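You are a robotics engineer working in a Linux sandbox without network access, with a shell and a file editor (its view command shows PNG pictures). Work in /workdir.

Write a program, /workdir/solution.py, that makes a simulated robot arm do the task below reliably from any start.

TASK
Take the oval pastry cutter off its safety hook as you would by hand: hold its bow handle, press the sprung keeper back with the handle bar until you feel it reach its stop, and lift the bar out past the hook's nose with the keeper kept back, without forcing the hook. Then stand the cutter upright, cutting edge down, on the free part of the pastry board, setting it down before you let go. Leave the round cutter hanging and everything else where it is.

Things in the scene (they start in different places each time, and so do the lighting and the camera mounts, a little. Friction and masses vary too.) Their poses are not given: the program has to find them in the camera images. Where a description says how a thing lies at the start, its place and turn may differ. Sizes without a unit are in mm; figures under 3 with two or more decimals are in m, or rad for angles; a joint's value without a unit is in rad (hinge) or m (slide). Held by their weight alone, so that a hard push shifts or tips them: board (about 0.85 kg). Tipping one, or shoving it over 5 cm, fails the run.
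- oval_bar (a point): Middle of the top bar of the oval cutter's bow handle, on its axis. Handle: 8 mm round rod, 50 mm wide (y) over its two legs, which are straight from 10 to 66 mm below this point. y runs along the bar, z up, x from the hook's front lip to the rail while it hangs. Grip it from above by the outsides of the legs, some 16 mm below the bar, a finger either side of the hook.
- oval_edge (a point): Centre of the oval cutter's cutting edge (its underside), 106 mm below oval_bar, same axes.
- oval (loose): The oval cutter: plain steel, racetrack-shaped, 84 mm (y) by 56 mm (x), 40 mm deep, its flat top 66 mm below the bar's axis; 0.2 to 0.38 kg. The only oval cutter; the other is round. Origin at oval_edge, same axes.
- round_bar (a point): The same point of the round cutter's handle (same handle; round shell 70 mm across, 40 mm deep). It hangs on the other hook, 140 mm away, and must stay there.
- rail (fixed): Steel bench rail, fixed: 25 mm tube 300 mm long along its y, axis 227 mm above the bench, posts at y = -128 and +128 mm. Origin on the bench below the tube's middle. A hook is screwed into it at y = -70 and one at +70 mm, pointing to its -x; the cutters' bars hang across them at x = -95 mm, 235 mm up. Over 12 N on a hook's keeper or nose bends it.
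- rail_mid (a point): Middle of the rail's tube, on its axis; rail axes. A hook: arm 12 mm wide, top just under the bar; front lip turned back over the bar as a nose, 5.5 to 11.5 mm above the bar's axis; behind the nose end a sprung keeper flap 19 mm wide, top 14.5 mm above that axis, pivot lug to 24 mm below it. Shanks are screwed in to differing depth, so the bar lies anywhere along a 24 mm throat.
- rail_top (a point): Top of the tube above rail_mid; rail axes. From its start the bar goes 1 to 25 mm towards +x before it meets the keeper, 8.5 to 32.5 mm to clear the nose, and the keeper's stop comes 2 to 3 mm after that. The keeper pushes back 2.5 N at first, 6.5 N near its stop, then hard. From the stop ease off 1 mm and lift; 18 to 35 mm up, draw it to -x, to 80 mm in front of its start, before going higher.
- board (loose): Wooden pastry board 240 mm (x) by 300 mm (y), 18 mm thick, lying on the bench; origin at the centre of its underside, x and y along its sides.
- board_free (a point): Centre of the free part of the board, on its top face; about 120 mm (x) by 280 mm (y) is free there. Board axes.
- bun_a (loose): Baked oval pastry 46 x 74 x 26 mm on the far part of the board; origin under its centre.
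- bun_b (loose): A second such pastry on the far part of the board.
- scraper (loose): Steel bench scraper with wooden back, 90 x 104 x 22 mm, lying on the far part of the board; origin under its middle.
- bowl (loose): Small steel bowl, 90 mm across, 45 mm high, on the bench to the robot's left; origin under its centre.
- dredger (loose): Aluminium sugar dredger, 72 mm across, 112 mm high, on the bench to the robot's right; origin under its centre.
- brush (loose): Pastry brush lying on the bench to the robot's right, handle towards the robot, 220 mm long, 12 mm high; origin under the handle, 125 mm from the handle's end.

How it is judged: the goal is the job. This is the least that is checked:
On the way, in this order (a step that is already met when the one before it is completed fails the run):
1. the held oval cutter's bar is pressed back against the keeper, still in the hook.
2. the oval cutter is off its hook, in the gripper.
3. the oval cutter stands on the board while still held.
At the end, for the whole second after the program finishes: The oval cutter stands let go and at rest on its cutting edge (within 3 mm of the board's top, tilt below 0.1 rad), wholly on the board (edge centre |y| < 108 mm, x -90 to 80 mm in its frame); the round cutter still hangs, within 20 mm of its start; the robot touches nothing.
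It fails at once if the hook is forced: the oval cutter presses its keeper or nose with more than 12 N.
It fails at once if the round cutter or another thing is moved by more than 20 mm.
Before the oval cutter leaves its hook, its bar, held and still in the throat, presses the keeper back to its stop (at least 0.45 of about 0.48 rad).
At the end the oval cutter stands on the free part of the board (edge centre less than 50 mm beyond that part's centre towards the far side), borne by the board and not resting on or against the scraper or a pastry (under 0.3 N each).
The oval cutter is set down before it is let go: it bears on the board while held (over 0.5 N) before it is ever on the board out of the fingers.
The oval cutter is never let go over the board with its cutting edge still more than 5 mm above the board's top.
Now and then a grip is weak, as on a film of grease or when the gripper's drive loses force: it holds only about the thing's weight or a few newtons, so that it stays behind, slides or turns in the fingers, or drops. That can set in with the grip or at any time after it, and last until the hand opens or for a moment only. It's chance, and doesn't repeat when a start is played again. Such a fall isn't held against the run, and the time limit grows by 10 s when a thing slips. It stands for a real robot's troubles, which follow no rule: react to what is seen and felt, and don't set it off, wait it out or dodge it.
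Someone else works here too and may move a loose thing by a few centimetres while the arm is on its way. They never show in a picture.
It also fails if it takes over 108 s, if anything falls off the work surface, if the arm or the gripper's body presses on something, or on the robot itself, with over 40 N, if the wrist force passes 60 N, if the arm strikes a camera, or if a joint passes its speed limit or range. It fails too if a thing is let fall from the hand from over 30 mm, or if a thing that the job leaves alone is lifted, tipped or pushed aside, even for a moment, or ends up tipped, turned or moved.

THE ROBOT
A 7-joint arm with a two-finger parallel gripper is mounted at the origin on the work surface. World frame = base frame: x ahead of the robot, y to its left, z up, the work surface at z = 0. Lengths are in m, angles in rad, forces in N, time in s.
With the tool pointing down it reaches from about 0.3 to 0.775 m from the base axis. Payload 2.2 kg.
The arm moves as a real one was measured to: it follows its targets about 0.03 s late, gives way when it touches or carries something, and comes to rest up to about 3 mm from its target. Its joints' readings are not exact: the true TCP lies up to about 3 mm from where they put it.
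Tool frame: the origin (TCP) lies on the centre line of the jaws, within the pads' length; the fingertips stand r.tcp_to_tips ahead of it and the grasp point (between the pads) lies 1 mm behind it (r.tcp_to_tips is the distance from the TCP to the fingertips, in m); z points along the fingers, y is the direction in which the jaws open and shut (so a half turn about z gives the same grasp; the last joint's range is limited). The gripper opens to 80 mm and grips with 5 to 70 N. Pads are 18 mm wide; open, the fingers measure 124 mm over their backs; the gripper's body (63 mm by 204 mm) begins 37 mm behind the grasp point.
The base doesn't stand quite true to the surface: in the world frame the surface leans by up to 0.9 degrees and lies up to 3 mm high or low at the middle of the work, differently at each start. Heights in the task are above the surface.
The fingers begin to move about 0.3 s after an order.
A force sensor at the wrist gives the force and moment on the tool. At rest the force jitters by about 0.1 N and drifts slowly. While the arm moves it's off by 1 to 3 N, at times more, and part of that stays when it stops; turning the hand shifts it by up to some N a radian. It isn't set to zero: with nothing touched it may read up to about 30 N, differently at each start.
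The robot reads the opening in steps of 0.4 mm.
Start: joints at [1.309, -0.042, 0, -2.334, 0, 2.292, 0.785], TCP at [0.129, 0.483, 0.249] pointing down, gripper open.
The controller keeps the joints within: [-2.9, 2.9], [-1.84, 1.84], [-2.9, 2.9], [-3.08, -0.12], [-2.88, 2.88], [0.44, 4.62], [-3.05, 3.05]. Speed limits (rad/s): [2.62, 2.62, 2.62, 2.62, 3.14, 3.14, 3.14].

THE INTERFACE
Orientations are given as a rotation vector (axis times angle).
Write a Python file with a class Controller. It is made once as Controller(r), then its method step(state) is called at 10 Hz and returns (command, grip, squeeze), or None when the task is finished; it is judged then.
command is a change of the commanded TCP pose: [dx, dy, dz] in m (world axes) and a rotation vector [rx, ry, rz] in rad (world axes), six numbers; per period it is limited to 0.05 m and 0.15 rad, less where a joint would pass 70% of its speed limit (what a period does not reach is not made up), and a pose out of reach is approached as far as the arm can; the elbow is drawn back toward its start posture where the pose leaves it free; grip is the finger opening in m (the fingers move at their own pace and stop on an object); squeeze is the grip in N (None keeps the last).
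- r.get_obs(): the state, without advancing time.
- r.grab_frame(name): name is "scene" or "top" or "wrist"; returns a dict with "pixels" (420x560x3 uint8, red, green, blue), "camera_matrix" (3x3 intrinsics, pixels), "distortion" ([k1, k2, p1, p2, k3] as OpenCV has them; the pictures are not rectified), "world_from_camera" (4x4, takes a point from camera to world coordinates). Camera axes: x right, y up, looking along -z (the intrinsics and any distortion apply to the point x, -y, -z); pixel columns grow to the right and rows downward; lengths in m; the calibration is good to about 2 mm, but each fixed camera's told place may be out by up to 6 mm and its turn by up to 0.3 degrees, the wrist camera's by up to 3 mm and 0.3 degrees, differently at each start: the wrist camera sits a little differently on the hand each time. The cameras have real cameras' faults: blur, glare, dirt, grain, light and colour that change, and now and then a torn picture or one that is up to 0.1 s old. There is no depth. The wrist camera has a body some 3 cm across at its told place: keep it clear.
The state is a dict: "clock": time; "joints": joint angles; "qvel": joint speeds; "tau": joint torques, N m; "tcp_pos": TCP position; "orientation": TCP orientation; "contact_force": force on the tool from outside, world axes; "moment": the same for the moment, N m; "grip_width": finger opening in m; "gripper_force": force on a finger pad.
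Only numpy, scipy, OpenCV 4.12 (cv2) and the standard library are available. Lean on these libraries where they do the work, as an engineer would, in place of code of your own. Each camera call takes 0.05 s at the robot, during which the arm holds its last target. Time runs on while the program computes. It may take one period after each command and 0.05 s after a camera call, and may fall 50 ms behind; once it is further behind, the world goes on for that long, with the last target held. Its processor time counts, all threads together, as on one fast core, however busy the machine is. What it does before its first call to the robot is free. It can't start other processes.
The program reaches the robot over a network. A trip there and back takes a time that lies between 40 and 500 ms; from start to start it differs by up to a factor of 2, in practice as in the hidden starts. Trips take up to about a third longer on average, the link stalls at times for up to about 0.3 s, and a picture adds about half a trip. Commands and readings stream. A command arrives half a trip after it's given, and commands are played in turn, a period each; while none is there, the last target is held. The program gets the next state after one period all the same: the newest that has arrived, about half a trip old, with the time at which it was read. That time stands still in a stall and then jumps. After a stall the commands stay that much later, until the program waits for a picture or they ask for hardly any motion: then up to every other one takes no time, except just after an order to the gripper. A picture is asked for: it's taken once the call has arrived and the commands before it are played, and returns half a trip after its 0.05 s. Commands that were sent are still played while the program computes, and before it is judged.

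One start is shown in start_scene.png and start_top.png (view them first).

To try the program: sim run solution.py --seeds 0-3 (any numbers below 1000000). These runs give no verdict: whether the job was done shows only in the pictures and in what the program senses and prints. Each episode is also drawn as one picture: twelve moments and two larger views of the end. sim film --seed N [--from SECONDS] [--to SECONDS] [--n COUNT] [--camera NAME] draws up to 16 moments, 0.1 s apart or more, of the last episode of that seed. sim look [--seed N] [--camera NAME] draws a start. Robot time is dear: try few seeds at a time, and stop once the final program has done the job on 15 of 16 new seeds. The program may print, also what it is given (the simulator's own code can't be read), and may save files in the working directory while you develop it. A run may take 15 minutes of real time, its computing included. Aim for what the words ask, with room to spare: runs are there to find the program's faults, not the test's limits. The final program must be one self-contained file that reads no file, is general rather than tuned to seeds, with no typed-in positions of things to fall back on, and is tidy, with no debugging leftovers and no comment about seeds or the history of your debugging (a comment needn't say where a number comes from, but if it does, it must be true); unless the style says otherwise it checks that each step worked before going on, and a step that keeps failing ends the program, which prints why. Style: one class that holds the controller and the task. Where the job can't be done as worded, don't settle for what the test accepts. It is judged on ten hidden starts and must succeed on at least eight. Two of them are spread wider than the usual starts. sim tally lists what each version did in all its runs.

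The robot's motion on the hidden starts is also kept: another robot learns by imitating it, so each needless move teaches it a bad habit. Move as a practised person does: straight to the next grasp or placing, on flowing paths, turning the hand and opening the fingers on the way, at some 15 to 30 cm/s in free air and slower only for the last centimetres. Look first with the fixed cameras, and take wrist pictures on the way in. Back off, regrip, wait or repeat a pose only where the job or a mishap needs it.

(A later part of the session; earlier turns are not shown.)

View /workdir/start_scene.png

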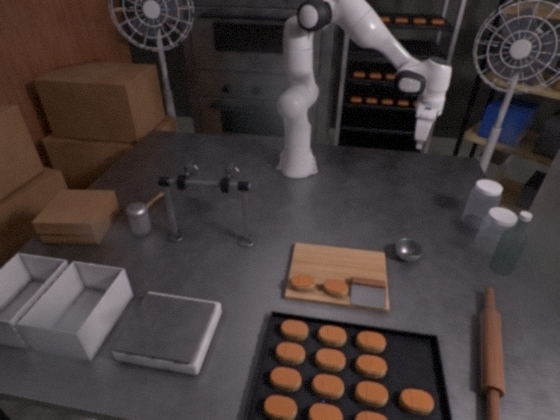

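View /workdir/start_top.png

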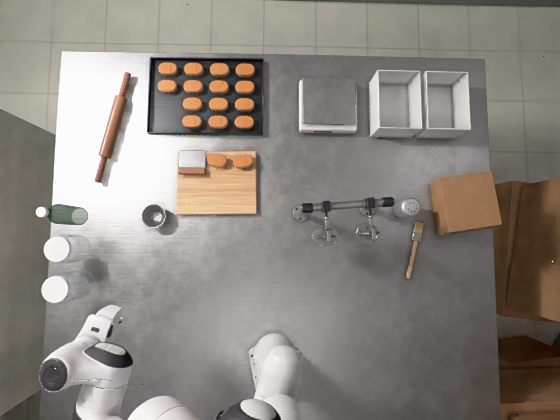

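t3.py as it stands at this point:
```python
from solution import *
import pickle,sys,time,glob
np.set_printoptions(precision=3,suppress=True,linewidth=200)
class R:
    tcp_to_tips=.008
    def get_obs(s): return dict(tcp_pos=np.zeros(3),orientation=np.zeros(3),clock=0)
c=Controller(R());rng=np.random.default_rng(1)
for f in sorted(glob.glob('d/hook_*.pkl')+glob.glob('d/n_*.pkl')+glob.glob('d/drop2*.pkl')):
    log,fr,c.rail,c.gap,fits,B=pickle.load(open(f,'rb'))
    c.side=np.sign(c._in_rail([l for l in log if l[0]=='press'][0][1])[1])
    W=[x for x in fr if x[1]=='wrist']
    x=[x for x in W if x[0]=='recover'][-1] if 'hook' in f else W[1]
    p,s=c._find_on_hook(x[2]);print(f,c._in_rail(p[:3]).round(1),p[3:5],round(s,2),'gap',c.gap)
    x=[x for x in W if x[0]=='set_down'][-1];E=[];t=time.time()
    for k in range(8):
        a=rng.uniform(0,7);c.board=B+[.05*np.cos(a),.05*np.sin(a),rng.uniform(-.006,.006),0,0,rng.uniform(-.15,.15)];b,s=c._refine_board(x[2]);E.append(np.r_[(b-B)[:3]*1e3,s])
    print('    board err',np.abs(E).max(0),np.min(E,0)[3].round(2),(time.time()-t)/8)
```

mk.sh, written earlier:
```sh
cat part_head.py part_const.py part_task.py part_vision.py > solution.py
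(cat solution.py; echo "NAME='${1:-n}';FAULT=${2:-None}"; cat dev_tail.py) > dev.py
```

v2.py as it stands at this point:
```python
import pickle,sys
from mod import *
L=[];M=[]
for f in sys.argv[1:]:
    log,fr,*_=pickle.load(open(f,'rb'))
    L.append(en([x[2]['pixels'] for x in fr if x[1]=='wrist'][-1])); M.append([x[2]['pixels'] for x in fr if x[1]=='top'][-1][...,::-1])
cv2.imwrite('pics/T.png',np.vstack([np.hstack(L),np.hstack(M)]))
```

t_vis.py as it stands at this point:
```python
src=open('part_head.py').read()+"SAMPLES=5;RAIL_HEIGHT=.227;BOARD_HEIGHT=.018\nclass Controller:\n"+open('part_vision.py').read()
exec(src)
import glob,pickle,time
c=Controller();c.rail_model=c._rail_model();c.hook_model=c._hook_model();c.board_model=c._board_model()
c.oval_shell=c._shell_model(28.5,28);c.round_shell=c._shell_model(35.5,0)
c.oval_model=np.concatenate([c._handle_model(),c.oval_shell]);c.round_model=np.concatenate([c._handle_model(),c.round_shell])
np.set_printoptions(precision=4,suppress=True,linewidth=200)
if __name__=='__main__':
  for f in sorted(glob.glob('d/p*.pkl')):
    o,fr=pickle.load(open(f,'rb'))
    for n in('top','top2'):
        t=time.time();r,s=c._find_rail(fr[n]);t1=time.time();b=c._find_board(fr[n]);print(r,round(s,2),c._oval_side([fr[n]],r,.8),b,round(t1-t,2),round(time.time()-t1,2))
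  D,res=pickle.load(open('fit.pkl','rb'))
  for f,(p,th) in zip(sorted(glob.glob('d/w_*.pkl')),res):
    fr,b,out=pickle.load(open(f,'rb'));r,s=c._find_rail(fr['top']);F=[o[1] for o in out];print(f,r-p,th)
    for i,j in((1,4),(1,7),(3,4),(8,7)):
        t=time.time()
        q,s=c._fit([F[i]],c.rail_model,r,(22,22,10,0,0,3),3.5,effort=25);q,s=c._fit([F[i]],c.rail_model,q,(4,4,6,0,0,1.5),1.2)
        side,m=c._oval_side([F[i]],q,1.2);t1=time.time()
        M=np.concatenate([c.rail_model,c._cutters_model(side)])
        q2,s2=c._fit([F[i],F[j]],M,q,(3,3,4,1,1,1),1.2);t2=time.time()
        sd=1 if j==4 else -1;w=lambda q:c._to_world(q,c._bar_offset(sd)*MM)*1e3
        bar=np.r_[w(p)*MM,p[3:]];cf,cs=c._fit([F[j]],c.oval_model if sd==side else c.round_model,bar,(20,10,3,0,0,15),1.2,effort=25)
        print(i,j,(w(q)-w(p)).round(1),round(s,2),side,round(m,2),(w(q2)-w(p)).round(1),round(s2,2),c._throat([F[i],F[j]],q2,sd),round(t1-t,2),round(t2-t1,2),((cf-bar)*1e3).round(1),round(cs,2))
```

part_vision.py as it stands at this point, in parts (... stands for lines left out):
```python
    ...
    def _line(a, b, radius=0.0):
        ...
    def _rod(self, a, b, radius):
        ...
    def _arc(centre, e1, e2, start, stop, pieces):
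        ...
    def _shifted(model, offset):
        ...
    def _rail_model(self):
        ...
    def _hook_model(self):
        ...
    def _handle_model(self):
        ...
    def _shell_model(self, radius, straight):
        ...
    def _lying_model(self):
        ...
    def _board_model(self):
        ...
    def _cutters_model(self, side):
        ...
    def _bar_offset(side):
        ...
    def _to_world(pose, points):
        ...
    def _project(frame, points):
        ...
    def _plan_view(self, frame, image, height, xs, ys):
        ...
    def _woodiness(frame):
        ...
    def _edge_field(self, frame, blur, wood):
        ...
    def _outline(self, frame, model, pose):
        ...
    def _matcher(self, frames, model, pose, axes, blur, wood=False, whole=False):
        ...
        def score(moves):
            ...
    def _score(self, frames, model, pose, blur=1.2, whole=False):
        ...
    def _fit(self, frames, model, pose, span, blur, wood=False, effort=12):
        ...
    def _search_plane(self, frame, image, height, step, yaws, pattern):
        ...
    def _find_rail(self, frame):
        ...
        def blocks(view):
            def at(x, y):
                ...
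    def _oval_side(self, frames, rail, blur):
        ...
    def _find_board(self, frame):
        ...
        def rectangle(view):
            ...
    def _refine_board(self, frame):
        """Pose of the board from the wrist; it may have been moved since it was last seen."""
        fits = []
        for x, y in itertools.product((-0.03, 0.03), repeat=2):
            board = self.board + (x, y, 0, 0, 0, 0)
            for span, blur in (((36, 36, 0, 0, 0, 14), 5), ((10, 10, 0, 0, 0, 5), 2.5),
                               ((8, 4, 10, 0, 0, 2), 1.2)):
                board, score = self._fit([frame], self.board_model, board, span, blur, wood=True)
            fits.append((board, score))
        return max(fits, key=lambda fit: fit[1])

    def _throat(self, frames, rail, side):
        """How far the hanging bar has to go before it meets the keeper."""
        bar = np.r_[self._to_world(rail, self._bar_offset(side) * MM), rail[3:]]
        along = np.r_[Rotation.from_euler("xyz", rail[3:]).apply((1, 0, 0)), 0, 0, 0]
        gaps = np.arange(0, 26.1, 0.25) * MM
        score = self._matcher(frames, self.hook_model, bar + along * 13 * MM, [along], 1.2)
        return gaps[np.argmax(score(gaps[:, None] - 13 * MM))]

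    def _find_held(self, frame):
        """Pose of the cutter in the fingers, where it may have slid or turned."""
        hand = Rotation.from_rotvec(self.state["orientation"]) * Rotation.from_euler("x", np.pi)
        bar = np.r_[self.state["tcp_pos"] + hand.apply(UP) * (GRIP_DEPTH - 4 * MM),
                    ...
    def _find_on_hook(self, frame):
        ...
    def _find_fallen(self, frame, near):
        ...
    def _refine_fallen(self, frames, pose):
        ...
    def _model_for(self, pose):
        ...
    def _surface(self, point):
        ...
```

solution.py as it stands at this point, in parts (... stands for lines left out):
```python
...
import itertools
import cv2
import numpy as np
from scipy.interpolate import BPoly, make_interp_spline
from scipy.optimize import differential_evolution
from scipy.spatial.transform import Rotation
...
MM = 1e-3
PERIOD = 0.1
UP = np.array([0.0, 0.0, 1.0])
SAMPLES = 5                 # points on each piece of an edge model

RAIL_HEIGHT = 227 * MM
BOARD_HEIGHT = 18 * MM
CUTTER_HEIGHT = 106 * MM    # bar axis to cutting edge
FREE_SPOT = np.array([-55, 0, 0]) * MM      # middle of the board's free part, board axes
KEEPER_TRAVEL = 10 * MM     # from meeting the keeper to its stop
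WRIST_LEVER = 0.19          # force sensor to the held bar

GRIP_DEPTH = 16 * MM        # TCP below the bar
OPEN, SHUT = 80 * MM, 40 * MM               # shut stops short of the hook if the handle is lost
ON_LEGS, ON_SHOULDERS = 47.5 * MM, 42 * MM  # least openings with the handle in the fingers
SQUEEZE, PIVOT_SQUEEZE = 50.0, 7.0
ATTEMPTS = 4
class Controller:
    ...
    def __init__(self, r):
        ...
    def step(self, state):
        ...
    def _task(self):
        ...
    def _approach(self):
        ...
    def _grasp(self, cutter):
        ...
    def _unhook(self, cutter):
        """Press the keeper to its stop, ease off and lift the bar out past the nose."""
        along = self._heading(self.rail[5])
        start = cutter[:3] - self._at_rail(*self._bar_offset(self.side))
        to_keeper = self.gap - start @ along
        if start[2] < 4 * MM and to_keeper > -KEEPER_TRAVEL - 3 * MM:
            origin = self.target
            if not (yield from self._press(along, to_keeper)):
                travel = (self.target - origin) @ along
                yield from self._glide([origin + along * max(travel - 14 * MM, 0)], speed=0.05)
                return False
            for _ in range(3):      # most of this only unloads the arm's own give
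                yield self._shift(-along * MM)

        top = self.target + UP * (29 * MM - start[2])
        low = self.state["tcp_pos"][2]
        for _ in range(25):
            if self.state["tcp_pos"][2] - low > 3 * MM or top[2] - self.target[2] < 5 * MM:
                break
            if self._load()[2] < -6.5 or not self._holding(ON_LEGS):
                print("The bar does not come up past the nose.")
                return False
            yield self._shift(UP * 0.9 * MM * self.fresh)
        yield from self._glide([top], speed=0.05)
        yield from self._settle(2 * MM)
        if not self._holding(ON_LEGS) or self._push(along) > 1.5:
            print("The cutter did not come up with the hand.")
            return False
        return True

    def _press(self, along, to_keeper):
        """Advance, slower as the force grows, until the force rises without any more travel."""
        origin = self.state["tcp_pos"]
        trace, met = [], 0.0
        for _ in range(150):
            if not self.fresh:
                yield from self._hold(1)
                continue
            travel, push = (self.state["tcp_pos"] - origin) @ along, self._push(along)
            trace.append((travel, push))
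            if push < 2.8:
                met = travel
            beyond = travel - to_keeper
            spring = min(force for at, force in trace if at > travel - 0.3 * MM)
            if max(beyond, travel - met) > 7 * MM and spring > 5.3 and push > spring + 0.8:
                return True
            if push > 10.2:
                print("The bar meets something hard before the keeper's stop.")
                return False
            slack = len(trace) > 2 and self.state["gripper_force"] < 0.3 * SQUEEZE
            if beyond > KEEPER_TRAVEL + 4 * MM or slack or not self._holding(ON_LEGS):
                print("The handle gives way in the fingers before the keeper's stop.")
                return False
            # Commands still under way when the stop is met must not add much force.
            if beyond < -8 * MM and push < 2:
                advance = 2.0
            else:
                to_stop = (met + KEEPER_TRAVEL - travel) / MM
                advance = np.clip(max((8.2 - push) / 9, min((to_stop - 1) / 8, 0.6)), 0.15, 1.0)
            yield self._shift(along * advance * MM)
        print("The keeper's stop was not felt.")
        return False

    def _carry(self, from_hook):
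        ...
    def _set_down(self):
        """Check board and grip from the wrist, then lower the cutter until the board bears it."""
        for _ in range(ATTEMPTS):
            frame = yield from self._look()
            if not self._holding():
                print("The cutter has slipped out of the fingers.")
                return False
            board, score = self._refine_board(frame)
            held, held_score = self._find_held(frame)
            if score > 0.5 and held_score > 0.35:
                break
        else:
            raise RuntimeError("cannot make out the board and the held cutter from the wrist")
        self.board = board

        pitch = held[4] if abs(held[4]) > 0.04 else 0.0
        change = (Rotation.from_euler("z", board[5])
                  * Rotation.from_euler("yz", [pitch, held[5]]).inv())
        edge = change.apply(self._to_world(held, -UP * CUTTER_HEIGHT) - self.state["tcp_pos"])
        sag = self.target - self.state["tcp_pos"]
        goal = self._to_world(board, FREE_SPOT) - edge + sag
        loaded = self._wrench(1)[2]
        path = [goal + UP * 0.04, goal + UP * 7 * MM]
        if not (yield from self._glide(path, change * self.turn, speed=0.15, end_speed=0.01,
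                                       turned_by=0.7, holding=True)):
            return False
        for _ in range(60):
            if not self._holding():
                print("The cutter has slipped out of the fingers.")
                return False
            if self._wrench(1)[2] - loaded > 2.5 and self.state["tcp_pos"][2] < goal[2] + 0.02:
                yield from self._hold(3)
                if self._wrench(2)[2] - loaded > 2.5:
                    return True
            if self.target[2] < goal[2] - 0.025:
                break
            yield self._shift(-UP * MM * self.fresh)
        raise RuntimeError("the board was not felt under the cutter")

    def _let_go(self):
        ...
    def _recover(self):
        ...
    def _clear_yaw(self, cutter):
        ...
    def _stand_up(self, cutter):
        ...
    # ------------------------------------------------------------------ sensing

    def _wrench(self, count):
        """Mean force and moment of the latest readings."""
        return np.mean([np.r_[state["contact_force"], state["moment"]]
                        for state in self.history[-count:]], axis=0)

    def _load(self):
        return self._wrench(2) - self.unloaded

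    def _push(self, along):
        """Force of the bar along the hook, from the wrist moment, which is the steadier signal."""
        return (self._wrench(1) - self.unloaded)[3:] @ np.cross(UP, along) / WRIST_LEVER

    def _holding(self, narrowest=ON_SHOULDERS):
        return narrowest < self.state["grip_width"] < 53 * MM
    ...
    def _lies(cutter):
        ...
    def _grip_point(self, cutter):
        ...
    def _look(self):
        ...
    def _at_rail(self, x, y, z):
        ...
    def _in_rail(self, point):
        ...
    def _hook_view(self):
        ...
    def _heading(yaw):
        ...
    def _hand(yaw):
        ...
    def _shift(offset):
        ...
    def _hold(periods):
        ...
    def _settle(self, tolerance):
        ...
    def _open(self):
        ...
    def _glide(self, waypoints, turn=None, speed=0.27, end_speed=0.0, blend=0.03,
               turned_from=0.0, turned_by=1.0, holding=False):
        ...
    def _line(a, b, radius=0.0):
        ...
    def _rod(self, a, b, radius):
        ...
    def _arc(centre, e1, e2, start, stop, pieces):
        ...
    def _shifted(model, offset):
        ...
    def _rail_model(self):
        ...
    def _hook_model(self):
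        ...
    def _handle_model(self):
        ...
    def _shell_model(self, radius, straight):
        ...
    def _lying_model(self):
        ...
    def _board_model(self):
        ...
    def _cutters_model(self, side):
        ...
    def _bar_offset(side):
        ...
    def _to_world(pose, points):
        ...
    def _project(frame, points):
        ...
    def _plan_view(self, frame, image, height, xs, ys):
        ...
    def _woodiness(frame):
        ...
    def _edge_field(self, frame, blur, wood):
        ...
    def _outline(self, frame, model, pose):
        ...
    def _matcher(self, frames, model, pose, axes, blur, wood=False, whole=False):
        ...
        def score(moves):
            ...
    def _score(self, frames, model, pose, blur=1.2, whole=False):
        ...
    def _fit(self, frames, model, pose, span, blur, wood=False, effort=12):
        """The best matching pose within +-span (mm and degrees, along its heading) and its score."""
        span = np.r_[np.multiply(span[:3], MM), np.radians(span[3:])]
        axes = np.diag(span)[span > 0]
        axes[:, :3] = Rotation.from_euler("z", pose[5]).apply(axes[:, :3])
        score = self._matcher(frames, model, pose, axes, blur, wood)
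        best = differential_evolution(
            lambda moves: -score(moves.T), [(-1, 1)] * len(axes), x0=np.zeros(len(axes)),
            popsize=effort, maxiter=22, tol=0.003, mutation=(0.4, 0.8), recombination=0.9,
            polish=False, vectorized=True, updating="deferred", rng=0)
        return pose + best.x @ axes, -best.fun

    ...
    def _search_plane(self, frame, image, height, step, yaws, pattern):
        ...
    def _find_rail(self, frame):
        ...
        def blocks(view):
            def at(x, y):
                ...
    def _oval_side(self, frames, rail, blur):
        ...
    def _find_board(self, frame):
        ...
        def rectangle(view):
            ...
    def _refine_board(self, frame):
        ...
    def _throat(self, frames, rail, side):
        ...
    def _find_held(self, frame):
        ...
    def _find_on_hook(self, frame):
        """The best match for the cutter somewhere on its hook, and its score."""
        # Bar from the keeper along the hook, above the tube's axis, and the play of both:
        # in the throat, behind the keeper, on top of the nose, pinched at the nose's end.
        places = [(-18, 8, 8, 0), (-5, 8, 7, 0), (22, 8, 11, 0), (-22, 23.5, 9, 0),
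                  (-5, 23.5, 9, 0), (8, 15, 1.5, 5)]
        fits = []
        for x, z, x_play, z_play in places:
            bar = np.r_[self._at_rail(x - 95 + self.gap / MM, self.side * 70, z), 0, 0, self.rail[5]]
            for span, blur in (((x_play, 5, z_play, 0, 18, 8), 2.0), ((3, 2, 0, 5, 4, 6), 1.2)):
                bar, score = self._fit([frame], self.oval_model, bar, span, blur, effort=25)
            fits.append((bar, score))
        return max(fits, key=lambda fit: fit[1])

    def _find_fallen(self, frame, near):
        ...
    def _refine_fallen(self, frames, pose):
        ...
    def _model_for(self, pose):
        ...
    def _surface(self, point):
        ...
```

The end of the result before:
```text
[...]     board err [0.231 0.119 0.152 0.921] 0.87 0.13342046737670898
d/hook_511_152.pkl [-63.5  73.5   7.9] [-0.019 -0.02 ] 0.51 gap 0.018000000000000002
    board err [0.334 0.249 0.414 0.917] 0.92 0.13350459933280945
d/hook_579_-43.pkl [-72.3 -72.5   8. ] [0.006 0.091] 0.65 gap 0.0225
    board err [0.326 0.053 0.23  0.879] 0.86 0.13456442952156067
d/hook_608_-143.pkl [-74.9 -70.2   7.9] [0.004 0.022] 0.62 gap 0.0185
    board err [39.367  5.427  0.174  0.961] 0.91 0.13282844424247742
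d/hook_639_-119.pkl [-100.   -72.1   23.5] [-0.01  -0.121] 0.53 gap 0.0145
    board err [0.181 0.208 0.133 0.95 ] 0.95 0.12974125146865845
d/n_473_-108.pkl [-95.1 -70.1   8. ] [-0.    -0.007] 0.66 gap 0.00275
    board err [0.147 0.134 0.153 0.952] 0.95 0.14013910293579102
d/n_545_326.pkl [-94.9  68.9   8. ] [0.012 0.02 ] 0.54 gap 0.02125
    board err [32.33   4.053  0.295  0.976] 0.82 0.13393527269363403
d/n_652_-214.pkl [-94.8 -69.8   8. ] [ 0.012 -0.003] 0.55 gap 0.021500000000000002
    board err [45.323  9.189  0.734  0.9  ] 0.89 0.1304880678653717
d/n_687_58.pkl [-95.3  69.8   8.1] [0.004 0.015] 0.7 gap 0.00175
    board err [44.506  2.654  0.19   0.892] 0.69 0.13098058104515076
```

```bash
cd /workdir; cat > t4.py <<'E'
from t3x import *
L=[]
for f in ['d/hook_608_-143.pkl','d/n_545_326.pkl','d/n_652_-214.pkl','d/n_687_58.pkl']:
    log,fr,c.rail,c.gap,fits,B=pickle.load(open(f,'rb'))
    x=[x for x in fr if x[0]=='set_down'][-1][2]
    ax=np.r_[c._heading(B[5]),0,0,0];d=np.arange(-60,61,5)*1e-3
    for blur in(5,1.2): print(np.array([c._matcher([x],c.board_model,B+ax*k,[ax],blur,True)(np.zeros((1,1)))[0] for k in d]).round(2))
    w=cv2.cvtColor(np.clip(c._woodiness(x)*400+50,0,255).astype(np.uint8),cv2.COLOR_GRAY2BGR)
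    for u in c._outline(x,c.board_model,B)[0].reshape(-1,2): cv2.circle(w,tuple(u.astype(int).tolist()),1,(0,0,255),-1)
    L.append(w)
cv2.imwrite('pics/T.png',np.hstack(L))
E
sed -n '1,7p' t3.py > t3x.py; python3 t4.py
```

View /workdir/pics/T.png

```text
[0.37 0.46 0.52 0.51 0.52 0.52 0.53 0.54 0.55 0.55 0.62 0.73 0.76 0.71 0.65 0.6  0.58 0.55 0.62 0.71 0.71 0.63 0.49 0.36 0.34]
[0.44 0.54 0.61 0.6  0.62 0.63 0.63 0.64 0.62 0.65 0.67 0.76 0.96 0.66 0.72 0.64 0.69 0.66 0.77 0.67 0.85 0.67 0.52 0.46 0.53]
[0.31 0.43 0.43 0.48 0.5  0.51 0.53 0.54 0.56 0.58 0.63 0.76 0.83 0.77 0.66 0.6  0.59 0.63 0.7  0.73 0.69 0.66 0.59 0.56 0.63]
[0.4  0.54 0.57 0.59 0.6  0.62 0.62 0.64 0.65 0.65 0.68 0.66 0.97 0.7  0.68 0.68 0.64 0.66 0.66 0.59 0.78 0.64 0.6  0.57 0.61]
[0.59 0.68 0.75 0.75 0.68 0.64 0.6  0.53 0.52 0.59 0.7  0.8  0.78 0.62 0.52 0.53 0.71 0.8  0.6  0.3  0.24 0.3  0.68 0.57 0.13]
[0.65 0.71 0.82 0.74 0.72 0.72 0.67 0.65 0.63 0.63 0.71 0.73 0.89 0.6  0.56 0.49 0.65 0.75 0.79 0.37 0.41 0.28 0.62 0.31 0.29]
[0.31 0.44 0.44 0.47 0.49 0.5  0.5  0.51 0.53 0.55 0.59 0.7  0.76 0.73 0.62 0.54 0.56 0.6  0.57 0.59 0.69 0.66 0.51 0.43 0.45]
[0.43 0.55 0.53 0.55 0.57 0.58 0.57 0.58 0.59 0.61 0.62 0.63 0.89 0.63 0.7  0.51 0.64 0.64 0.65 0.57 0.62 0.68 0.46 0.52 0.51]
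```

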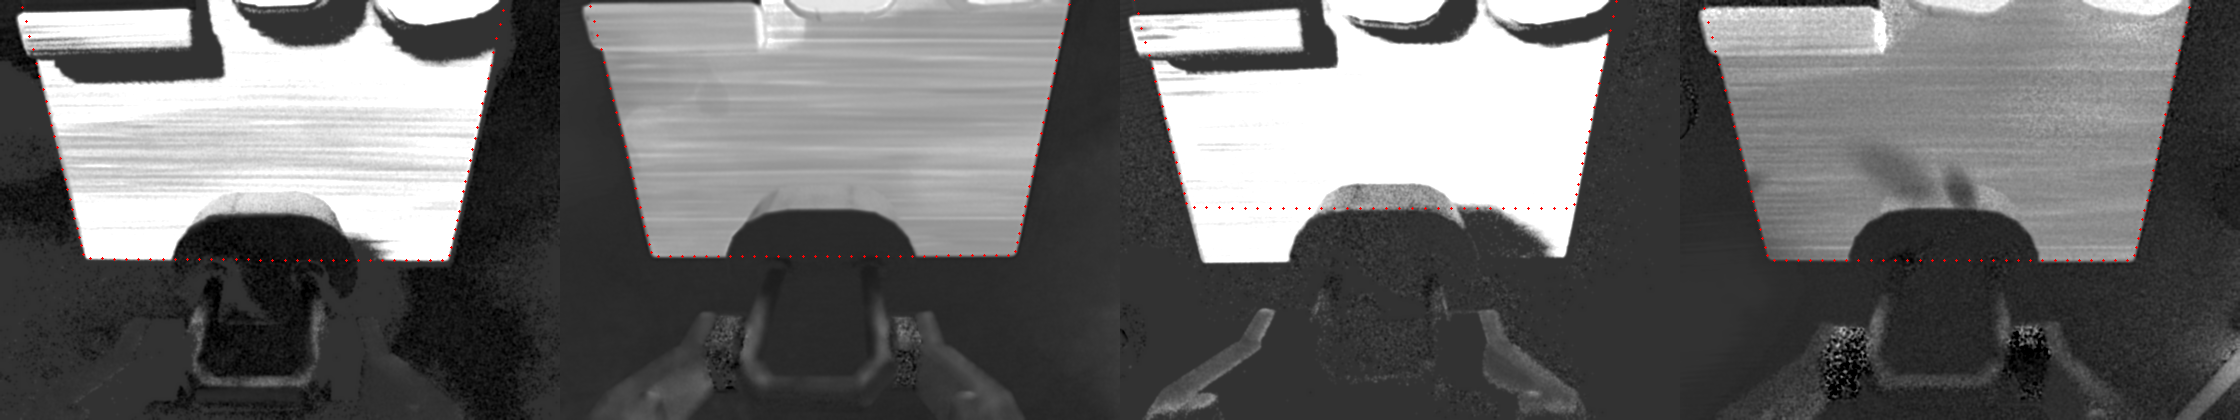

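```bash
cd /workdir; python3 - <<'E'
s=open('part_vision.py').read()
a=s.index("        fits = []\n        for x, y in itertools.product((-0.03"); b=s.index("    def _throat(")
s=s[:a]+'''        board = self.board
        for span, blur in (((50, 70, 0, 0, 0, 16), 5), ((10, 12, 0, 0, 0, 6), 2.5)):
            board, _ = self._fit([frame], self.board_model, board, span, blur, wood=True, effort=40)
        # The held cutter and its shadow can pass for the near edge: see where the wood ends.
        xs, ys = np.arange(20, -220, -1) * MM, np.arange(-140, 141, 4) * MM
        grid = np.array([(x, y, 0) for x in xs for y in ys])
        pixels = self._project(frame, self._to_world(board, grid)).reshape(len(xs), -1, 2)
        wood = np.percentile(cv2.remap(self._woodiness(frame), np.float32(pixels), None,
                                       cv2.INTER_LINEAR), 88, axis=1)
        first = np.argmax(wood > 0.1)
        bench = np.percentile(wood[first:], 5)
        level = (bench + np.median(wood[first:first + 60])) / 2
        start = np.argmax(wood > level)
        end = start + np.argmax(np.convolve(wood[start:] < level, np.ones(4), "valid") == 4)
        board[:3] = self._to_world(board, (xs[end] + 0.12, 0, 0))
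        board, _ = self._fit([frame], self.board_model, board, (6, 6, 10, 0, 0, 5), 2.5, wood=True)
        return self._fit([frame], self.board_model, board, (6, 3, 8, 0, 0, 2), 1.2, wood=True)

'''+s[b:]
open('part_vision.py','w').write(s)
E
sh mk.sh; sed -i 's/range(8)/range(24)/; s/    print(.    board err.*/    print("    board err",np.abs(E).max(0),np.ptp(E,axis=0),np.min(E,0)[3].round(2),(time.time()-t)\/24)/' t3.py; OMP_NUM_THREADS=1 python3 t3.py | grep board
```

```text
    board err [0.311 0.097 0.325 0.919] [0.284 0.153 0.246 0.002] 0.92 0.07010724147160848
    board err [0.197 0.078 0.128 0.97 ] [0.328 0.143 0.157 0.001] 0.97 0.07117781043052673
    board err [0.309 0.17  0.261 0.972] [0.419 0.249 0.447 0.002] 0.97 0.07048531373341878
    board err [0.157 0.094 0.191 0.921] [0.281 0.135 0.208 0.001] 0.92 0.06932063897450765
    board err [0.373 0.254 0.402 0.917] [0.239 0.212 0.237 0.002] 0.92 0.07272977630297343
    board err [0.415 0.121 0.367 0.879] [0.408 0.229 0.386 0.016] 0.86 0.07146153847376506
    board err [0.197 0.137 0.126 0.961] [0.331 0.185 0.246 0.001] 0.96 0.07373130321502686
    board err [0.185 0.126 0.189 0.95 ] [0.289 0.184 0.377 0.001] 0.95 0.07065967718760173
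    board err [0.139 0.177 0.171 0.952] [0.275 0.221 0.228 0.002] 0.95 0.07053276896476746
    board err [0.186 0.094 0.139 0.975] [0.312 0.146 0.26  0.001] 0.97 0.0723979373772939
    board err [45.371  9.211  0.635  0.899] [0.848 0.23  0.309 0.001] 0.9 0.07078827420870464
    board err [0.426 0.099 0.091 0.892] [0.457 0.164 0.152 0.001] 0.89 0.07110387086868286
```

```bash
cd /workdir; python3 - <<'E'
s=open('part_task.py').read()
s=s.replace('''push > spring + 0.8:
''','''push > spring + 0.8:
                print(f"Keeper's stop felt {(travel - met) / MM:.1f} mm after meeting it, "
                      f"at {push:.1f} N.")
''').replace("score > 0.5 and held_score","score > 0.6 and held_score")
s=s.replace('''    def _load(self):
        return self._wrench(2) - self.unloaded

''','').replace("self._load()[2] < -6.5","(self.unloaded - self._wrench(2))[2] > 6.5")
open('part_task.py','w').write(s)
E
sed -i 's/np.array(\[-55, 0, 0\])/np.array([-58, 0, 0])/' part_const.py; sh mk.sh; awk 'length>100{print FILENAME": "FNR}' solution.py; sed -n 1,480p solution.py
```

```text
solution.py: 346
solution.py: 694
solution.py: 820
"""Take the oval pastry cutter off its safety hook and stand it on the pastry board."""
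import itertools

import cv2
import numpy as np
from scipy.interpolate import BPoly, make_interp_spline
from scipy.optimize import differential_evolution
from scipy.spatial.transform import Rotation

cv2.setNumThreads(1)

MM = 1e-3
PERIOD = 0.1
UP = np.array([0.0, 0.0, 1.0])
SAMPLES = 5                 # points on each piece of an edge model

RAIL_HEIGHT = 227 * MM
BOARD_HEIGHT = 18 * MM
CUTTER_HEIGHT = 106 * MM    # bar axis to cutting edge
FREE_SPOT = np.array([-58, 0, 0]) * MM      # middle of the board's free part, board axes
KEEPER_TRAVEL = 10 * MM     # from meeting the keeper to its stop
WRIST_LEVER = 0.19          # force sensor to the held bar

GRIP_DEPTH = 16 * MM        # TCP below the bar
OPEN, SHUT = 80 * MM, 40 * MM               # shut stops short of the hook if the handle is lost
ON_LEGS, ON_SHOULDERS = 47.5 * MM, 42 * MM  # least openings with the handle in the fingers
SQUEEZE, PIVOT_SQUEEZE = 50.0, 7.0
ATTEMPTS = 4


class Controller:
    """The task is one generator that yields a TCP move for each control period."""

    def __init__(self, r):
        self.r = r
        self.rail_model = self._rail_model()
        self.hook_model = self._hook_model()
        self.board_model = self._board_model()
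        self.lying_model = self._lying_model()
        self.oval_shell = self._shell_model(28.5, 28)
        self.round_shell = self._shell_model(35.5, 0)
        self.oval_model = np.concatenate([self._handle_model(), self.oval_shell])
        self.round_model = np.concatenate([self._handle_model(), self.round_shell])

        self.rail = self.board = None       # poses of the tube's middle and the board's top face
        self.side = 0                       # the oval cutter's hook, +1 or -1 along the rail
        self.gap = 0.0                      # from the bar's start to the keeper
        self.unloaded = np.zeros(6)         # wrist reading with nothing held or touched
        self.last_held = None               # where the hand last had the handle

        self.state = r.get_obs()
        self.history = [self.state]
        self.fresh = True                   # False while the link stalls
        self.target = np.array(self.state["tcp_pos"])
        self.turn = Rotation.from_rotvec(self.state["orientation"])
        self.grip, self.squeeze = OPEN, SQUEEZE
        self.script = self._task()

    def step(self, state):
        self.fresh = state["clock"] > self.state["clock"]
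        self.state = state
        if self.fresh:
            self.history.append(state)
        if self.grip == SHUT and state["gripper_force"] > 0 and self._holding():
            self.last_held = state["tcp_pos"]
        try:
            move = next(self.script)
        except StopIteration:
            return None
        except RuntimeError as reason:
            print(f"Giving up: {reason}")
            return None
        self.target = self.target + move[:3]
        self.turn = Rotation.from_rotvec(move[3:]) * self.turn
        return move, self.grip, self.squeeze

    # ------------------------------------------------------------------ the task

    def _task(self):
        cutter = yield from self._approach()
        for _ in range(ATTEMPTS):
            hanging = cutter[2] > 0.18
            placed = ((yield from self._grasp(cutter))
                      and (not hanging or (yield from self._unhook(cutter)))
                      and (not self._lies(cutter) or (yield from self._stand_up(cutter)))
                      and (yield from self._carry(hanging))
                      and (yield from self._set_down())
                      and (yield from self._let_go()))
            if placed:
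                print("The oval cutter stands on the board.")
                return
            cutter = yield from self._recover()
        raise RuntimeError(f"the cutter is not in place after {ATTEMPTS} attempts")

    def _approach(self):
        """Find rail and board from above, then the oval cutter's hook on the way in."""
        for _ in range(ATTEMPTS):
            top = self.r.grab_frame("top")
            self.rail, rail_score = self._find_rail(top)
            self.board, board_score = self._find_board(top)
            if rail_score > 0.62 and board_score > 0.6:
                break
        else:
            raise RuntimeError("cannot find the rail and the board in the top picture")
        side, margin = self._oval_side([top], self.rail, 0.8)
        view = self._at_rail(-90, side * 70 * min(margin / 0.1, 1), 150)
        climb = np.r_[0.7 * self.target[:2] + 0.3 * view[:2], view[2]]
        yield from self._glide([climb, view], self._hand(self.rail[5]), blend=0.15)

        for _ in range(ATTEMPTS):
            far = yield from self._look()
            rail, _ = self._fit([far], self.rail_model, self.rail, (24, 24, 12, 0, 0, 3), 3.5,
                                effort=30)
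            rail, score = self._fit([far], self.rail_model, rail, (4, 4, 6, 0, 0, 1.5), 1.2)
            self.side, margin = self._oval_side([far], rail, 1.2)
            if score > 0.5 and margin > 0.08:
                break
        else:
            raise RuntimeError("cannot make out the rail and the oval cutter from the wrist")
        self.rail = rail
        yield from self._glide([self._at_rail(-95, self.side * 70, 100), self._hook_view()],
                               self._hand(self.rail[5]))

        model = np.concatenate([self.rail_model, self._cutters_model(self.side)])
        for _ in range(ATTEMPTS):
            near = yield from self._look()
            rail, _ = self._fit([far, near], model, self.rail, (3, 3, 5, 1, 1, 1), 1.2, effort=20)
            if self._score([near], model, rail) > 0.4:
                break
        else:
            raise RuntimeError("the close view of the hook does not match")
        self.rail = rail
        self.gap = self._throat([far, near], rail, self.side)
        return np.r_[self._at_rail(*self._bar_offset(self.side)), 0, 0, rail[5]]

    def _grasp(self, cutter):
        """Come down either side of the handle and close on its legs."""
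        goal = self.last_held = self._grip_point(cutter)
        above = np.r_[goal[:2], min(self.target[2], goal[2] + 0.05)]
        yaw = (self.turn * self._hand(0).inv()).as_euler("xyz")[2]
        yaw += (cutter[5] - yaw + np.pi / 2) % np.pi - np.pi / 2
        yield from self._glide([above, goal], self._hand(yaw), speed=0.15, blend=0.02,
                               turned_by=0.6)
        self.grip, self.squeeze = SHUT, PIVOT_SQUEEZE if self._lies(cutter) else SQUEEZE
        yield from self._hold(5)
        self.unloaded = self._wrench(2)
        for _ in range(20):
            widths = [state["grip_width"] for state in self.history[-2:]]
            if max(widths) < 0.07 and np.ptp(widths) < 1 * MM:
                break
            yield from self._hold(1)
        if not self._holding(ON_LEGS):
            print("The fingers did not close on the handle.")
            return False
        return True

    def _unhook(self, cutter):
        """Press the keeper to its stop, ease off and lift the bar out past the nose."""
        along = self._heading(self.rail[5])
        start = cutter[:3] - self._at_rail(*self._bar_offset(self.side))
        to_keeper = self.gap - start @ along
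        if start[2] < 4 * MM and to_keeper > -KEEPER_TRAVEL - 3 * MM:
            origin = self.target
            if not (yield from self._press(along, to_keeper)):
                travel = (self.target - origin) @ along
                yield from self._glide([origin + along * max(travel - 14 * MM, 0)], speed=0.05)
                return False
            for _ in range(3):      # most of this only unloads the arm's own give
                yield self._shift(-along * MM)

        top = self.target + UP * (29 * MM - start[2])
        low = self.state["tcp_pos"][2]
        for _ in range(25):
            if self.state["tcp_pos"][2] - low > 3 * MM or top[2] - self.target[2] < 5 * MM:
                break
            if (self.unloaded - self._wrench(2))[2] > 6.5 or not self._holding(ON_LEGS):
                print("The bar does not come up past the nose.")
                return False
            yield self._shift(UP * 0.9 * MM * self.fresh)
        yield from self._glide([top], speed=0.05)
        yield from self._settle(2 * MM)
        if not self._holding(ON_LEGS) or self._push(along) > 1.5:
            print("The cutter did not come up with the hand.")
            return False
        return True

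    def _press(self, along, to_keeper):
        """Advance, slower as the force grows, until the force rises without any more travel."""
        origin = self.state["tcp_pos"]
        trace, met = [], 0.0
        for _ in range(150):
            if not self.fresh:
                yield from self._hold(1)
                continue
            travel, push = (self.state["tcp_pos"] - origin) @ along, self._push(along)
            trace.append((travel, push))
            if push < 2.8:
                met = travel
            beyond = travel - to_keeper
            spring = min(force for at, force in trace if at > travel - 0.3 * MM)
            if max(beyond, travel - met) > 7 * MM and spring > 5.3 and push > spring + 0.8:
                print(f"Keeper's stop felt {(travel - met) / MM:.1f} mm after meeting it, "
                      f"at {push:.1f} N.")
                return True
            if push > 10.2:
                print("The bar meets something hard before the keeper's stop.")
                return False
            slack = len(trace) > 2 and self.state["gripper_force"] < 0.3 * SQUEEZE
            if beyond > KEEPER_TRAVEL + 4 * MM or slack or not self._holding(ON_LEGS):
                print("The handle gives way in the fingers before the keeper's stop.")
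                return False
            # Commands still under way when the stop is met must not add much force.
            if beyond < -8 * MM and push < 2:
                advance = 2.0
            else:
                to_stop = (met + KEEPER_TRAVEL - travel) / MM
                advance = np.clip(max((8.2 - push) / 9, min((to_stop - 1) / 8, 0.6)), 0.15, 1.0)
            yield self._shift(along * advance * MM)
        print("The keeper's stop was not felt.")
        return False

    def _carry(self, from_hook):
        """Bring the cutter round the front of the rail to above the free part of the board."""
        hover = self._to_world(self.board, FREE_SPOT) + UP * (CUTTER_HEIGHT - GRIP_DEPTH + 0.07)
        front = -np.clip(self.rail[:3] @ self._heading(self.rail[5]) / MM - 265, 178, 200)
        if from_hook:
            path = [self._at_rail(front, *self._in_rail(self.target)[1:])]
        else:
            far = np.linalg.norm((hover - self.target)[:2]) > 0.15
            path = [np.r_[self.target[:2], 0.235 if far else hover[2]]]
        corner, end = self._in_rail(path[0])[:2], self._in_rail(hover)[:2]
        side = np.sign(end[1])
        for bend in np.array([(front, side * 150), (-65, side * 245)]):
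            ahead, aside = end - corner, bend - corner
            outside = (ahead[0] * aside[1] - ahead[1] * aside[0]) * side > 0
            if outside and side * aside[1] > 0 and aside @ ahead < ahead @ ahead:
                corner = bend
                path.append(np.r_[self._at_rail(*bend, 0)[:2], path[0][2]])
        back = (path[-1] - hover)[:2]
        level = hover[:2] + back * 0.05 / max(np.linalg.norm(back), 0.1)
        path += [np.r_[level, path[0][2]], hover]
        return (yield from self._glide(path, self._hand(self.board[5]), blend=0.04,
                                       turned_from=0.25 if from_hook else 0.35, holding=True))

    def _set_down(self):
        """Check board and grip from the wrist, then lower the cutter until the board bears it."""
        for _ in range(ATTEMPTS):
            frame = yield from self._look()
            if not self._holding():
                print("The cutter has slipped out of the fingers.")
                return False
            board, score = self._refine_board(frame)
            held, held_score = self._find_held(frame)
            if score > 0.6 and held_score > 0.35:
                break
        else:
            raise RuntimeError("cannot make out the board and the held cutter from the wrist")
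        self.board = board

        pitch = held[4] if abs(held[4]) > 0.04 else 0.0
        change = (Rotation.from_euler("z", board[5])
                  * Rotation.from_euler("yz", [pitch, held[5]]).inv())
        edge = change.apply(self._to_world(held, -UP * CUTTER_HEIGHT) - self.state["tcp_pos"])
        sag = self.target - self.state["tcp_pos"]
        goal = self._to_world(board, FREE_SPOT) - edge + sag
        loaded = self._wrench(1)[2]
        path = [goal + UP * 0.04, goal + UP * 7 * MM]
        if not (yield from self._glide(path, change * self.turn, speed=0.15, end_speed=0.01,
                                       turned_by=0.7, holding=True)):
            return False
        for _ in range(60):
            if not self._holding():
                print("The cutter has slipped out of the fingers.")
                return False
            if self._wrench(1)[2] - loaded > 2.5 and self.state["tcp_pos"][2] < goal[2] + 0.02:
                yield from self._hold(3)
                if self._wrench(2)[2] - loaded > 2.5:
                    return True
            if self.target[2] < goal[2] - 0.025:
                break
            yield self._shift(-UP * MM * self.fresh)
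        raise RuntimeError("the board was not felt under the cutter")

    def _let_go(self):
        """Open, rise clear of the handle and see that the cutter stands where it was put."""
        yield from self._open()
        yield from self._glide([self.target + UP * 0.08], speed=0.2)
        spot = np.r_[self._to_world(self.board, FREE_SPOT) + UP * CUTTER_HEIGHT, self.board[3:]]
        for _ in range(ATTEMPTS):
            frames = [(yield from self._look())]
            cutter, _ = self._fit(frames, self.oval_model, spot, (20, 20, 0, 0, 0, 12), 2.5,
                                  effort=30)
            _, score = self._fit(frames, self.oval_model, cutter, (4, 4, 6, 0, 0, 4), 1.2)
            if score > 0.45:
                return True
        print("The cutter is not standing where it was set down.")
        return False

    # ------------------------------------------------------------------ mishaps

    def _recover(self):
        """Open the hand and find the cutter again, on its hook or where it fell."""
        yield from self._open()
        x, y, z = self._in_rail(self.last_held)
        if x > -175 and abs(y - self.side * 70) < 25 and z > -30:
            view = self._hook_view()
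            yield from self._glide([np.r_[self.target[:2], view[2]], view],
                                   self._hand(self.rail[5]), speed=0.15)
            cutter, score = self._find_on_hook((yield from self._look()))
            for _ in range(2 * ATTEMPTS):       # two looks must agree, as it may still be swinging
                before, score_before = cutter, score
                cutter, score = self._find_on_hook((yield from self._look()))
                if max(score, score_before) < 0.42:
                    break
                if np.linalg.norm(cutter[:3] - before[:3]) < 2 * MM:
                    return cutter

        view = np.r_[self.last_held[:2], 0.31]
        yield from self._glide([np.r_[self.target[:2], view[2]], view])
        frames = [(yield from self._look())]
        cutter, score = self._find_fallen(frames[0], view)
        if score < 0.5:
            raise RuntimeError("cannot find the cutter where it fell")
        cutter[5] = (cutter[5] + np.pi) % (2 * np.pi) - np.pi
        grip = self._grip_point(cutter)
        if not 0.27 < np.hypot(*grip[:2]) < 0.775:
            raise RuntimeError("the cutter has fallen out of reach")
        yaw = self._clear_yaw(cutter)
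        yield from self._glide([np.r_[grip[:2], self.target[2]]], self._hand(yaw))
        frames.append((yield from self._look()))
        cutter, score = self._refine_fallen(frames, cutter)
        if score < 0.5:
            raise RuntimeError("a second look does not confirm the fallen cutter")
        return cutter

    def _clear_yaw(self, cutter):
        """Of the two turns of the hand that fit the handle, one that keeps clear of the rail."""
        grip = self._grip_point(cutter)
        stops = [grip, grip - self._heading(cutter[5]) * 0.12] if self._lies(cutter) else [grip]
        outline = np.array([(x, y, 0) for x in (-32, 32) for y in np.linspace(-102, 102, 9)]
                           + [(-55, 0, 0), (55, 0, 0), (100, -10, 0), (100, 30, 0)]) * MM
        boxes = np.array([(0, 0, 25, 150), (-65, self.side * 70, 62, 12),
                          (-65, -self.side * 70, 67, 36)])      # centre and half size, rail axes
        bearing = np.arctan2(grip[1], grip[0])
        for swing in sorted((cutter[5] - bearing) % np.pi - np.array([0, np.pi]), key=abs):
            points = np.concatenate([self._in_rail(self._to_world(np.r_[stop, 0, 0, bearing + swing],
                                                                  outline)) for stop in stops])
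            room = (np.abs(points[:, None, :2] - boxes[:, :2]) - boxes[:, 2:]).max(axis=2).min()
            if -2.1 < swing < 2.6 and room > 6:
                return bearing + swing
        raise RuntimeError("the cutter has fallen too close to the rail for the hand")

    def _stand_up(self, cutter):
        """Tip the lying cutter onto its edge, letting the handle pivot in a light grip."""
        grip = self.target
        towards = self._heading(cutter[5])
        pivot = self._to_world(cutter, np.array([28 * MM, 0, -CUTTER_HEIGHT]))
        axis = np.cross(towards, UP)
        arc = [pivot + Rotation.from_rotvec(axis * angle).apply(grip - pivot) + UP * 2 * MM
               for angle in np.linspace(0, cutter[4], 9)[1:]]
        if not (yield from self._glide(arc, speed=0.08, holding=True)):
            return False
        self.squeeze = SQUEEZE
        yield from self._hold(5)
        return self._holding()

    # ------------------------------------------------------------------ sensing

    def _wrench(self, count):
        """Mean force and moment of the latest readings."""
        return np.mean([np.r_[state["contact_force"], state["moment"]]
                        for state in self.history[-count:]], axis=0)

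    def _push(self, along):
        """Force of the bar along the hook, from the wrist moment, which is the steadier signal."""
        return (self._wrench(1) - self.unloaded)[3:] @ np.cross(UP, along) / WRIST_LEVER

    def _holding(self, narrowest=ON_SHOULDERS):
        return narrowest < self.state["grip_width"] < 53 * MM

    @staticmethod
    def _lies(cutter):
        return cutter[4] > 0.8

    def _grip_point(self, cutter):
        """Where the TCP goes; a pivoting handle is taken deeper, to stay on its straight legs."""
        depth = GRIP_DEPTH + (6 * MM if self._lies(cutter) else 0)
        point = self._to_world(cutter, -UP * depth)
        return np.r_[point[:2], max(point[2], self._surface(point) + self.r.tcp_to_tips + 6 * MM)]

    def _look(self):
        """A wrist picture, once the arm has caught up with its target."""
        yield from self._hold(1)
        frame = self.r.grab_frame("wrist")
        self.state = self.r.get_obs()
        self.history.append(self.state)
        if np.linalg.norm(self.state["tcp_pos"] - self.target) > 8 * MM:
            yield from self._hold(4)
            self.target = self.state["tcp_pos"]      # part of a move was out of the arm's reach
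        return frame

    # ------------------------------------------------------------------ moving

    def _at_rail(self, x, y, z):
        """World position of a point given in mm from the middle of the rail's tube."""
        return self._to_world(self.rail, np.array([x, y, z]) * MM)

    def _in_rail(self, point):
        return Rotation.from_euler("xyz", self.rail[3:]).inv().apply(point - self.rail[:3]) / MM

    def _hook_view(self):
        return self._at_rail(-95, self.side * 70, 60)

    @staticmethod
    def _heading(yaw):
        return np.array([np.cos(yaw), np.sin(yaw), 0.0])

    @staticmethod
    def _hand(yaw):
        """The hand pointing down, its camera on the side that `yaw` points to."""
        return Rotation.from_euler("xz", [np.pi, yaw])

    @staticmethod
    def _shift(offset):
        return np.r_[offset, 0.0, 0.0, 0.0]

    @staticmethod
    def _hold(periods):
        for _ in range(periods):
            yield np.zeros(6)

    def _settle(self, tolerance):
        """Wait until the readings show that the arm has arrived."""
        for _ in range(12):
            last, before = self.history[-1]["tcp_pos"], self.history[-2]["tcp_pos"]
            if (np.linalg.norm(last - self.target) < 6 * MM
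                    and np.linalg.norm(last - before) < tolerance):
                return
            yield from self._hold(1)

    def _open(self):
        self.grip = OPEN
        for _ in range(20):
            if self.state["grip_width"] > 60 * MM:
                return
            yield from self._hold(1)
        raise RuntimeError("the fingers do not open")

    def _glide(self, waypoints, turn=None, speed=0.27, end_speed=0.0, blend=0.03,
               turned_from=0.0, turned_by=1.0, holding=False):
        """Follow the waypoints with rounded corners, turning the hand on the way.

        With `holding`, brake and return False as soon as the fingers lose the handle.
        """
        corners = [self.target]
        for point in waypoints:
            if np.linalg.norm(point - corners[-1]) > 0.1 * MM:
                corners.append(point)
        if len(corners) < 2:
            return True
        knots = [corners[0]]
        for before, corner, after in zip(corners, corners[1:], corners[2:]):
            ends = [corner + (p - corner) * min(blend / np.linalg.norm(p - corner), 0.48)
                    for p in (before, after)]
            knots += list(BPoly(np.array([ends[0], corner, ends[1]])[:, None], [0, 1])(
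                np.linspace(0, 1, 30)))
        knots = np.array(knots + corners[-1:])
        lengths = np.r_[0, np.cumsum(np.linalg.norm(np.diff(knots, axis=0), axis=1) + 1e-9)]
        path = make_interp_spline(lengths, knots, k=1)

        accel = 0.5
        s, ds = np.linspace(0, lengths[-1], 100, retstep=True)
        bend = np.linalg.norm(np.gradient(np.gradient(path(s), ds, axis=0), ds, axis=0), axis=1)
        limit = np.minimum(speed ** 2, 1.5 * accel / (bend + 1e-6))
        limit[[0, -1]] = 0, end_speed ** 2
        v = np.sqrt((limit + 2 * accel * np.abs(s[:, None] - s)).min(axis=1))
        times = np.r_[0, np.cumsum(2 * ds / (v[1:] + v[:-1]))]

        swing = np.zeros(3) if turn is None else (turn * self.turn.inv()).as_rotvec()
        duration = max(times[-1], 1.3 * np.linalg.norm(swing) / (turned_by - turned_from))
```

```bash
cd /workdir; python3 - <<'E'
s=open('part_task.py').read()
s=s.replace("        cutter[5] = (cutter[5] + np.pi) % (2 * np.pi) - np.pi\n","")
s=s.replace('''            points = np.concatenate([self._in_rail(self._to_world(np.r_[stop, 0, 0, bearing + swing],
                                                                  outline)) for stop in stops])
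''','''            poses = [np.r_[stop, 0, 0, bearing + swing] for stop in stops]
            points = self._in_rail(np.concatenate([self._to_world(p, outline) for p in poses]))
''')
s=s.replace("_settle(2 * MM)","_settle()").replace("def _settle(self, tolerance)","def _settle(self)").replace("< tolerance):","< 2 * MM):")
open('part_task.py','w').write(s)
s=open('part_vision.py').read()
s=s.replace('"""The best matching pose within +-span (mm and degrees, along its heading) and its score."""','"""Best pose within +-span (mm and degrees, along its own heading), and its score."""')
s=s.replace('''            bar = np.r_[self._at_rail(x - 95 + self.gap / MM, self.side * 70, z), 0, 0, self.rail[5]]
''','''            point = self._at_rail(x - 95 + self.gap / MM, self.side * 70, z)
            bar = np.r_[point, 0, 0, self.rail[5]]
''')
open('part_vision.py','w').write(s)
E
sh mk.sh; awk 'length>100{print FILENAME": "FNR}' solution.py; sim run solution.py --seeds 100-107
```

```text
seed 100: ran (21.58 s, 0.63 s of it while the program computed)
  peaks (forces smoothed over 0.04 s; joint_speed as a share of its limit): {'wrist_N': 8.08, 'joint_speed': 0.28}
  printed:
    Keeper's stop felt 10.3 mm after meeting it, at 7.9 N.
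    The oval cutter stands on the board.
seed 101: ran (22.97 s, 0.35 s of it while the program computed)
  peaks (forces smoothed over 0.04 s; joint_speed as a share of its limit): {'wrist_N': 9.16, 'joint_speed': 0.31}
  printed:
    Keeper's stop felt 10.1 mm after meeting it, at 8.3 N.
    The oval cutter stands on the board.
seed 102: ran (21.07 s, 0.47 s of it while the program computed)
  peaks (forces smoothed over 0.04 s; joint_speed as a share of its limit): {'wrist_N': 8.52, 'joint_speed': 0.27}
  printed:
    Keeper's stop felt 10.3 mm after meeting it, at 7.3 N.
    The oval cutter stands on the board.
seed 103: ran (4.17 s, 1.48 s of it while the program computed)
  peaks (forces smoothed over 0.04 s; joint_speed as a share of its limit): {'wrist_N': 0.02, 'joint_speed': 0.0}
  printed:
    Giving up: cannot find the rail and the board in the top picture
seed 104: ran (22.7 s, 0.42 s of it while the program computed)
  peaks (forces smoothed over 0.04 s; joint_speed as a share of its limit): {'wrist_N': 9.11, 'joint_speed': 0.31}
  printed:
    Keeper's stop felt 10.1 mm after meeting it, at 8.1 N.
    The oval cutter stands on the board.
seed 105: ran (32.29 s, 0.82 s of it while the program computed)
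  peaks (forces smoothed over 0.04 s; joint_speed as a share of its limit): {'wrist_N': 8.57, 'joint_speed': 0.29}
  printed:
    The handle gives way in the fingers before the keeper's stop.
    Keeper's stop felt 10.3 mm after meeting it, at 8.1 N.
    The oval cutter stands on the board.
seed 106: ran (23.82 s, 0.58 s of it while the program computed)
  peaks (forces smoothed over 0.04 s; joint_speed as a share of its limit): {'wrist_N': 8.68, 'joint_speed': 0.33}
  printed:
    Keeper's stop felt 10.2 mm after meeting it, at 8.7 N.
    The oval cutter stands on the board.
seed 107: ran (38.58 s, 1.22 s of it while the program computed)
  peaks (forces smoothed over 0.04 s; joint_speed as a share of its limit): {'wrist_N': 9.2, 'joint_speed': 0.31}
  printed:
    The handle gives way in the fingers before the keeper's stop.
    The handle gives way in the fingers before the keeper's stop.
    Keeper's stop felt 10.6 mm after meeting it, at 8.0 N.
    The oval cutter stands on the board.
seed 100 drawn, picture: /workdir/pics/film_37_100.png
seed 101 drawn, picture: /workdir/pics/film_37_101.png
seed 102 drawn, picture: /workdir/pics/film_37_102.png
seed 104 drawn, picture: /workdir/pics/film_37_104.png
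seed 105 drawn, picture: /workdir/pics/film_37_105.png
seed 106 drawn, picture: /workdir/pics/film_37_106.png
seed 107 drawn, picture: /workdir/pics/film_37_107.png
8 run
```

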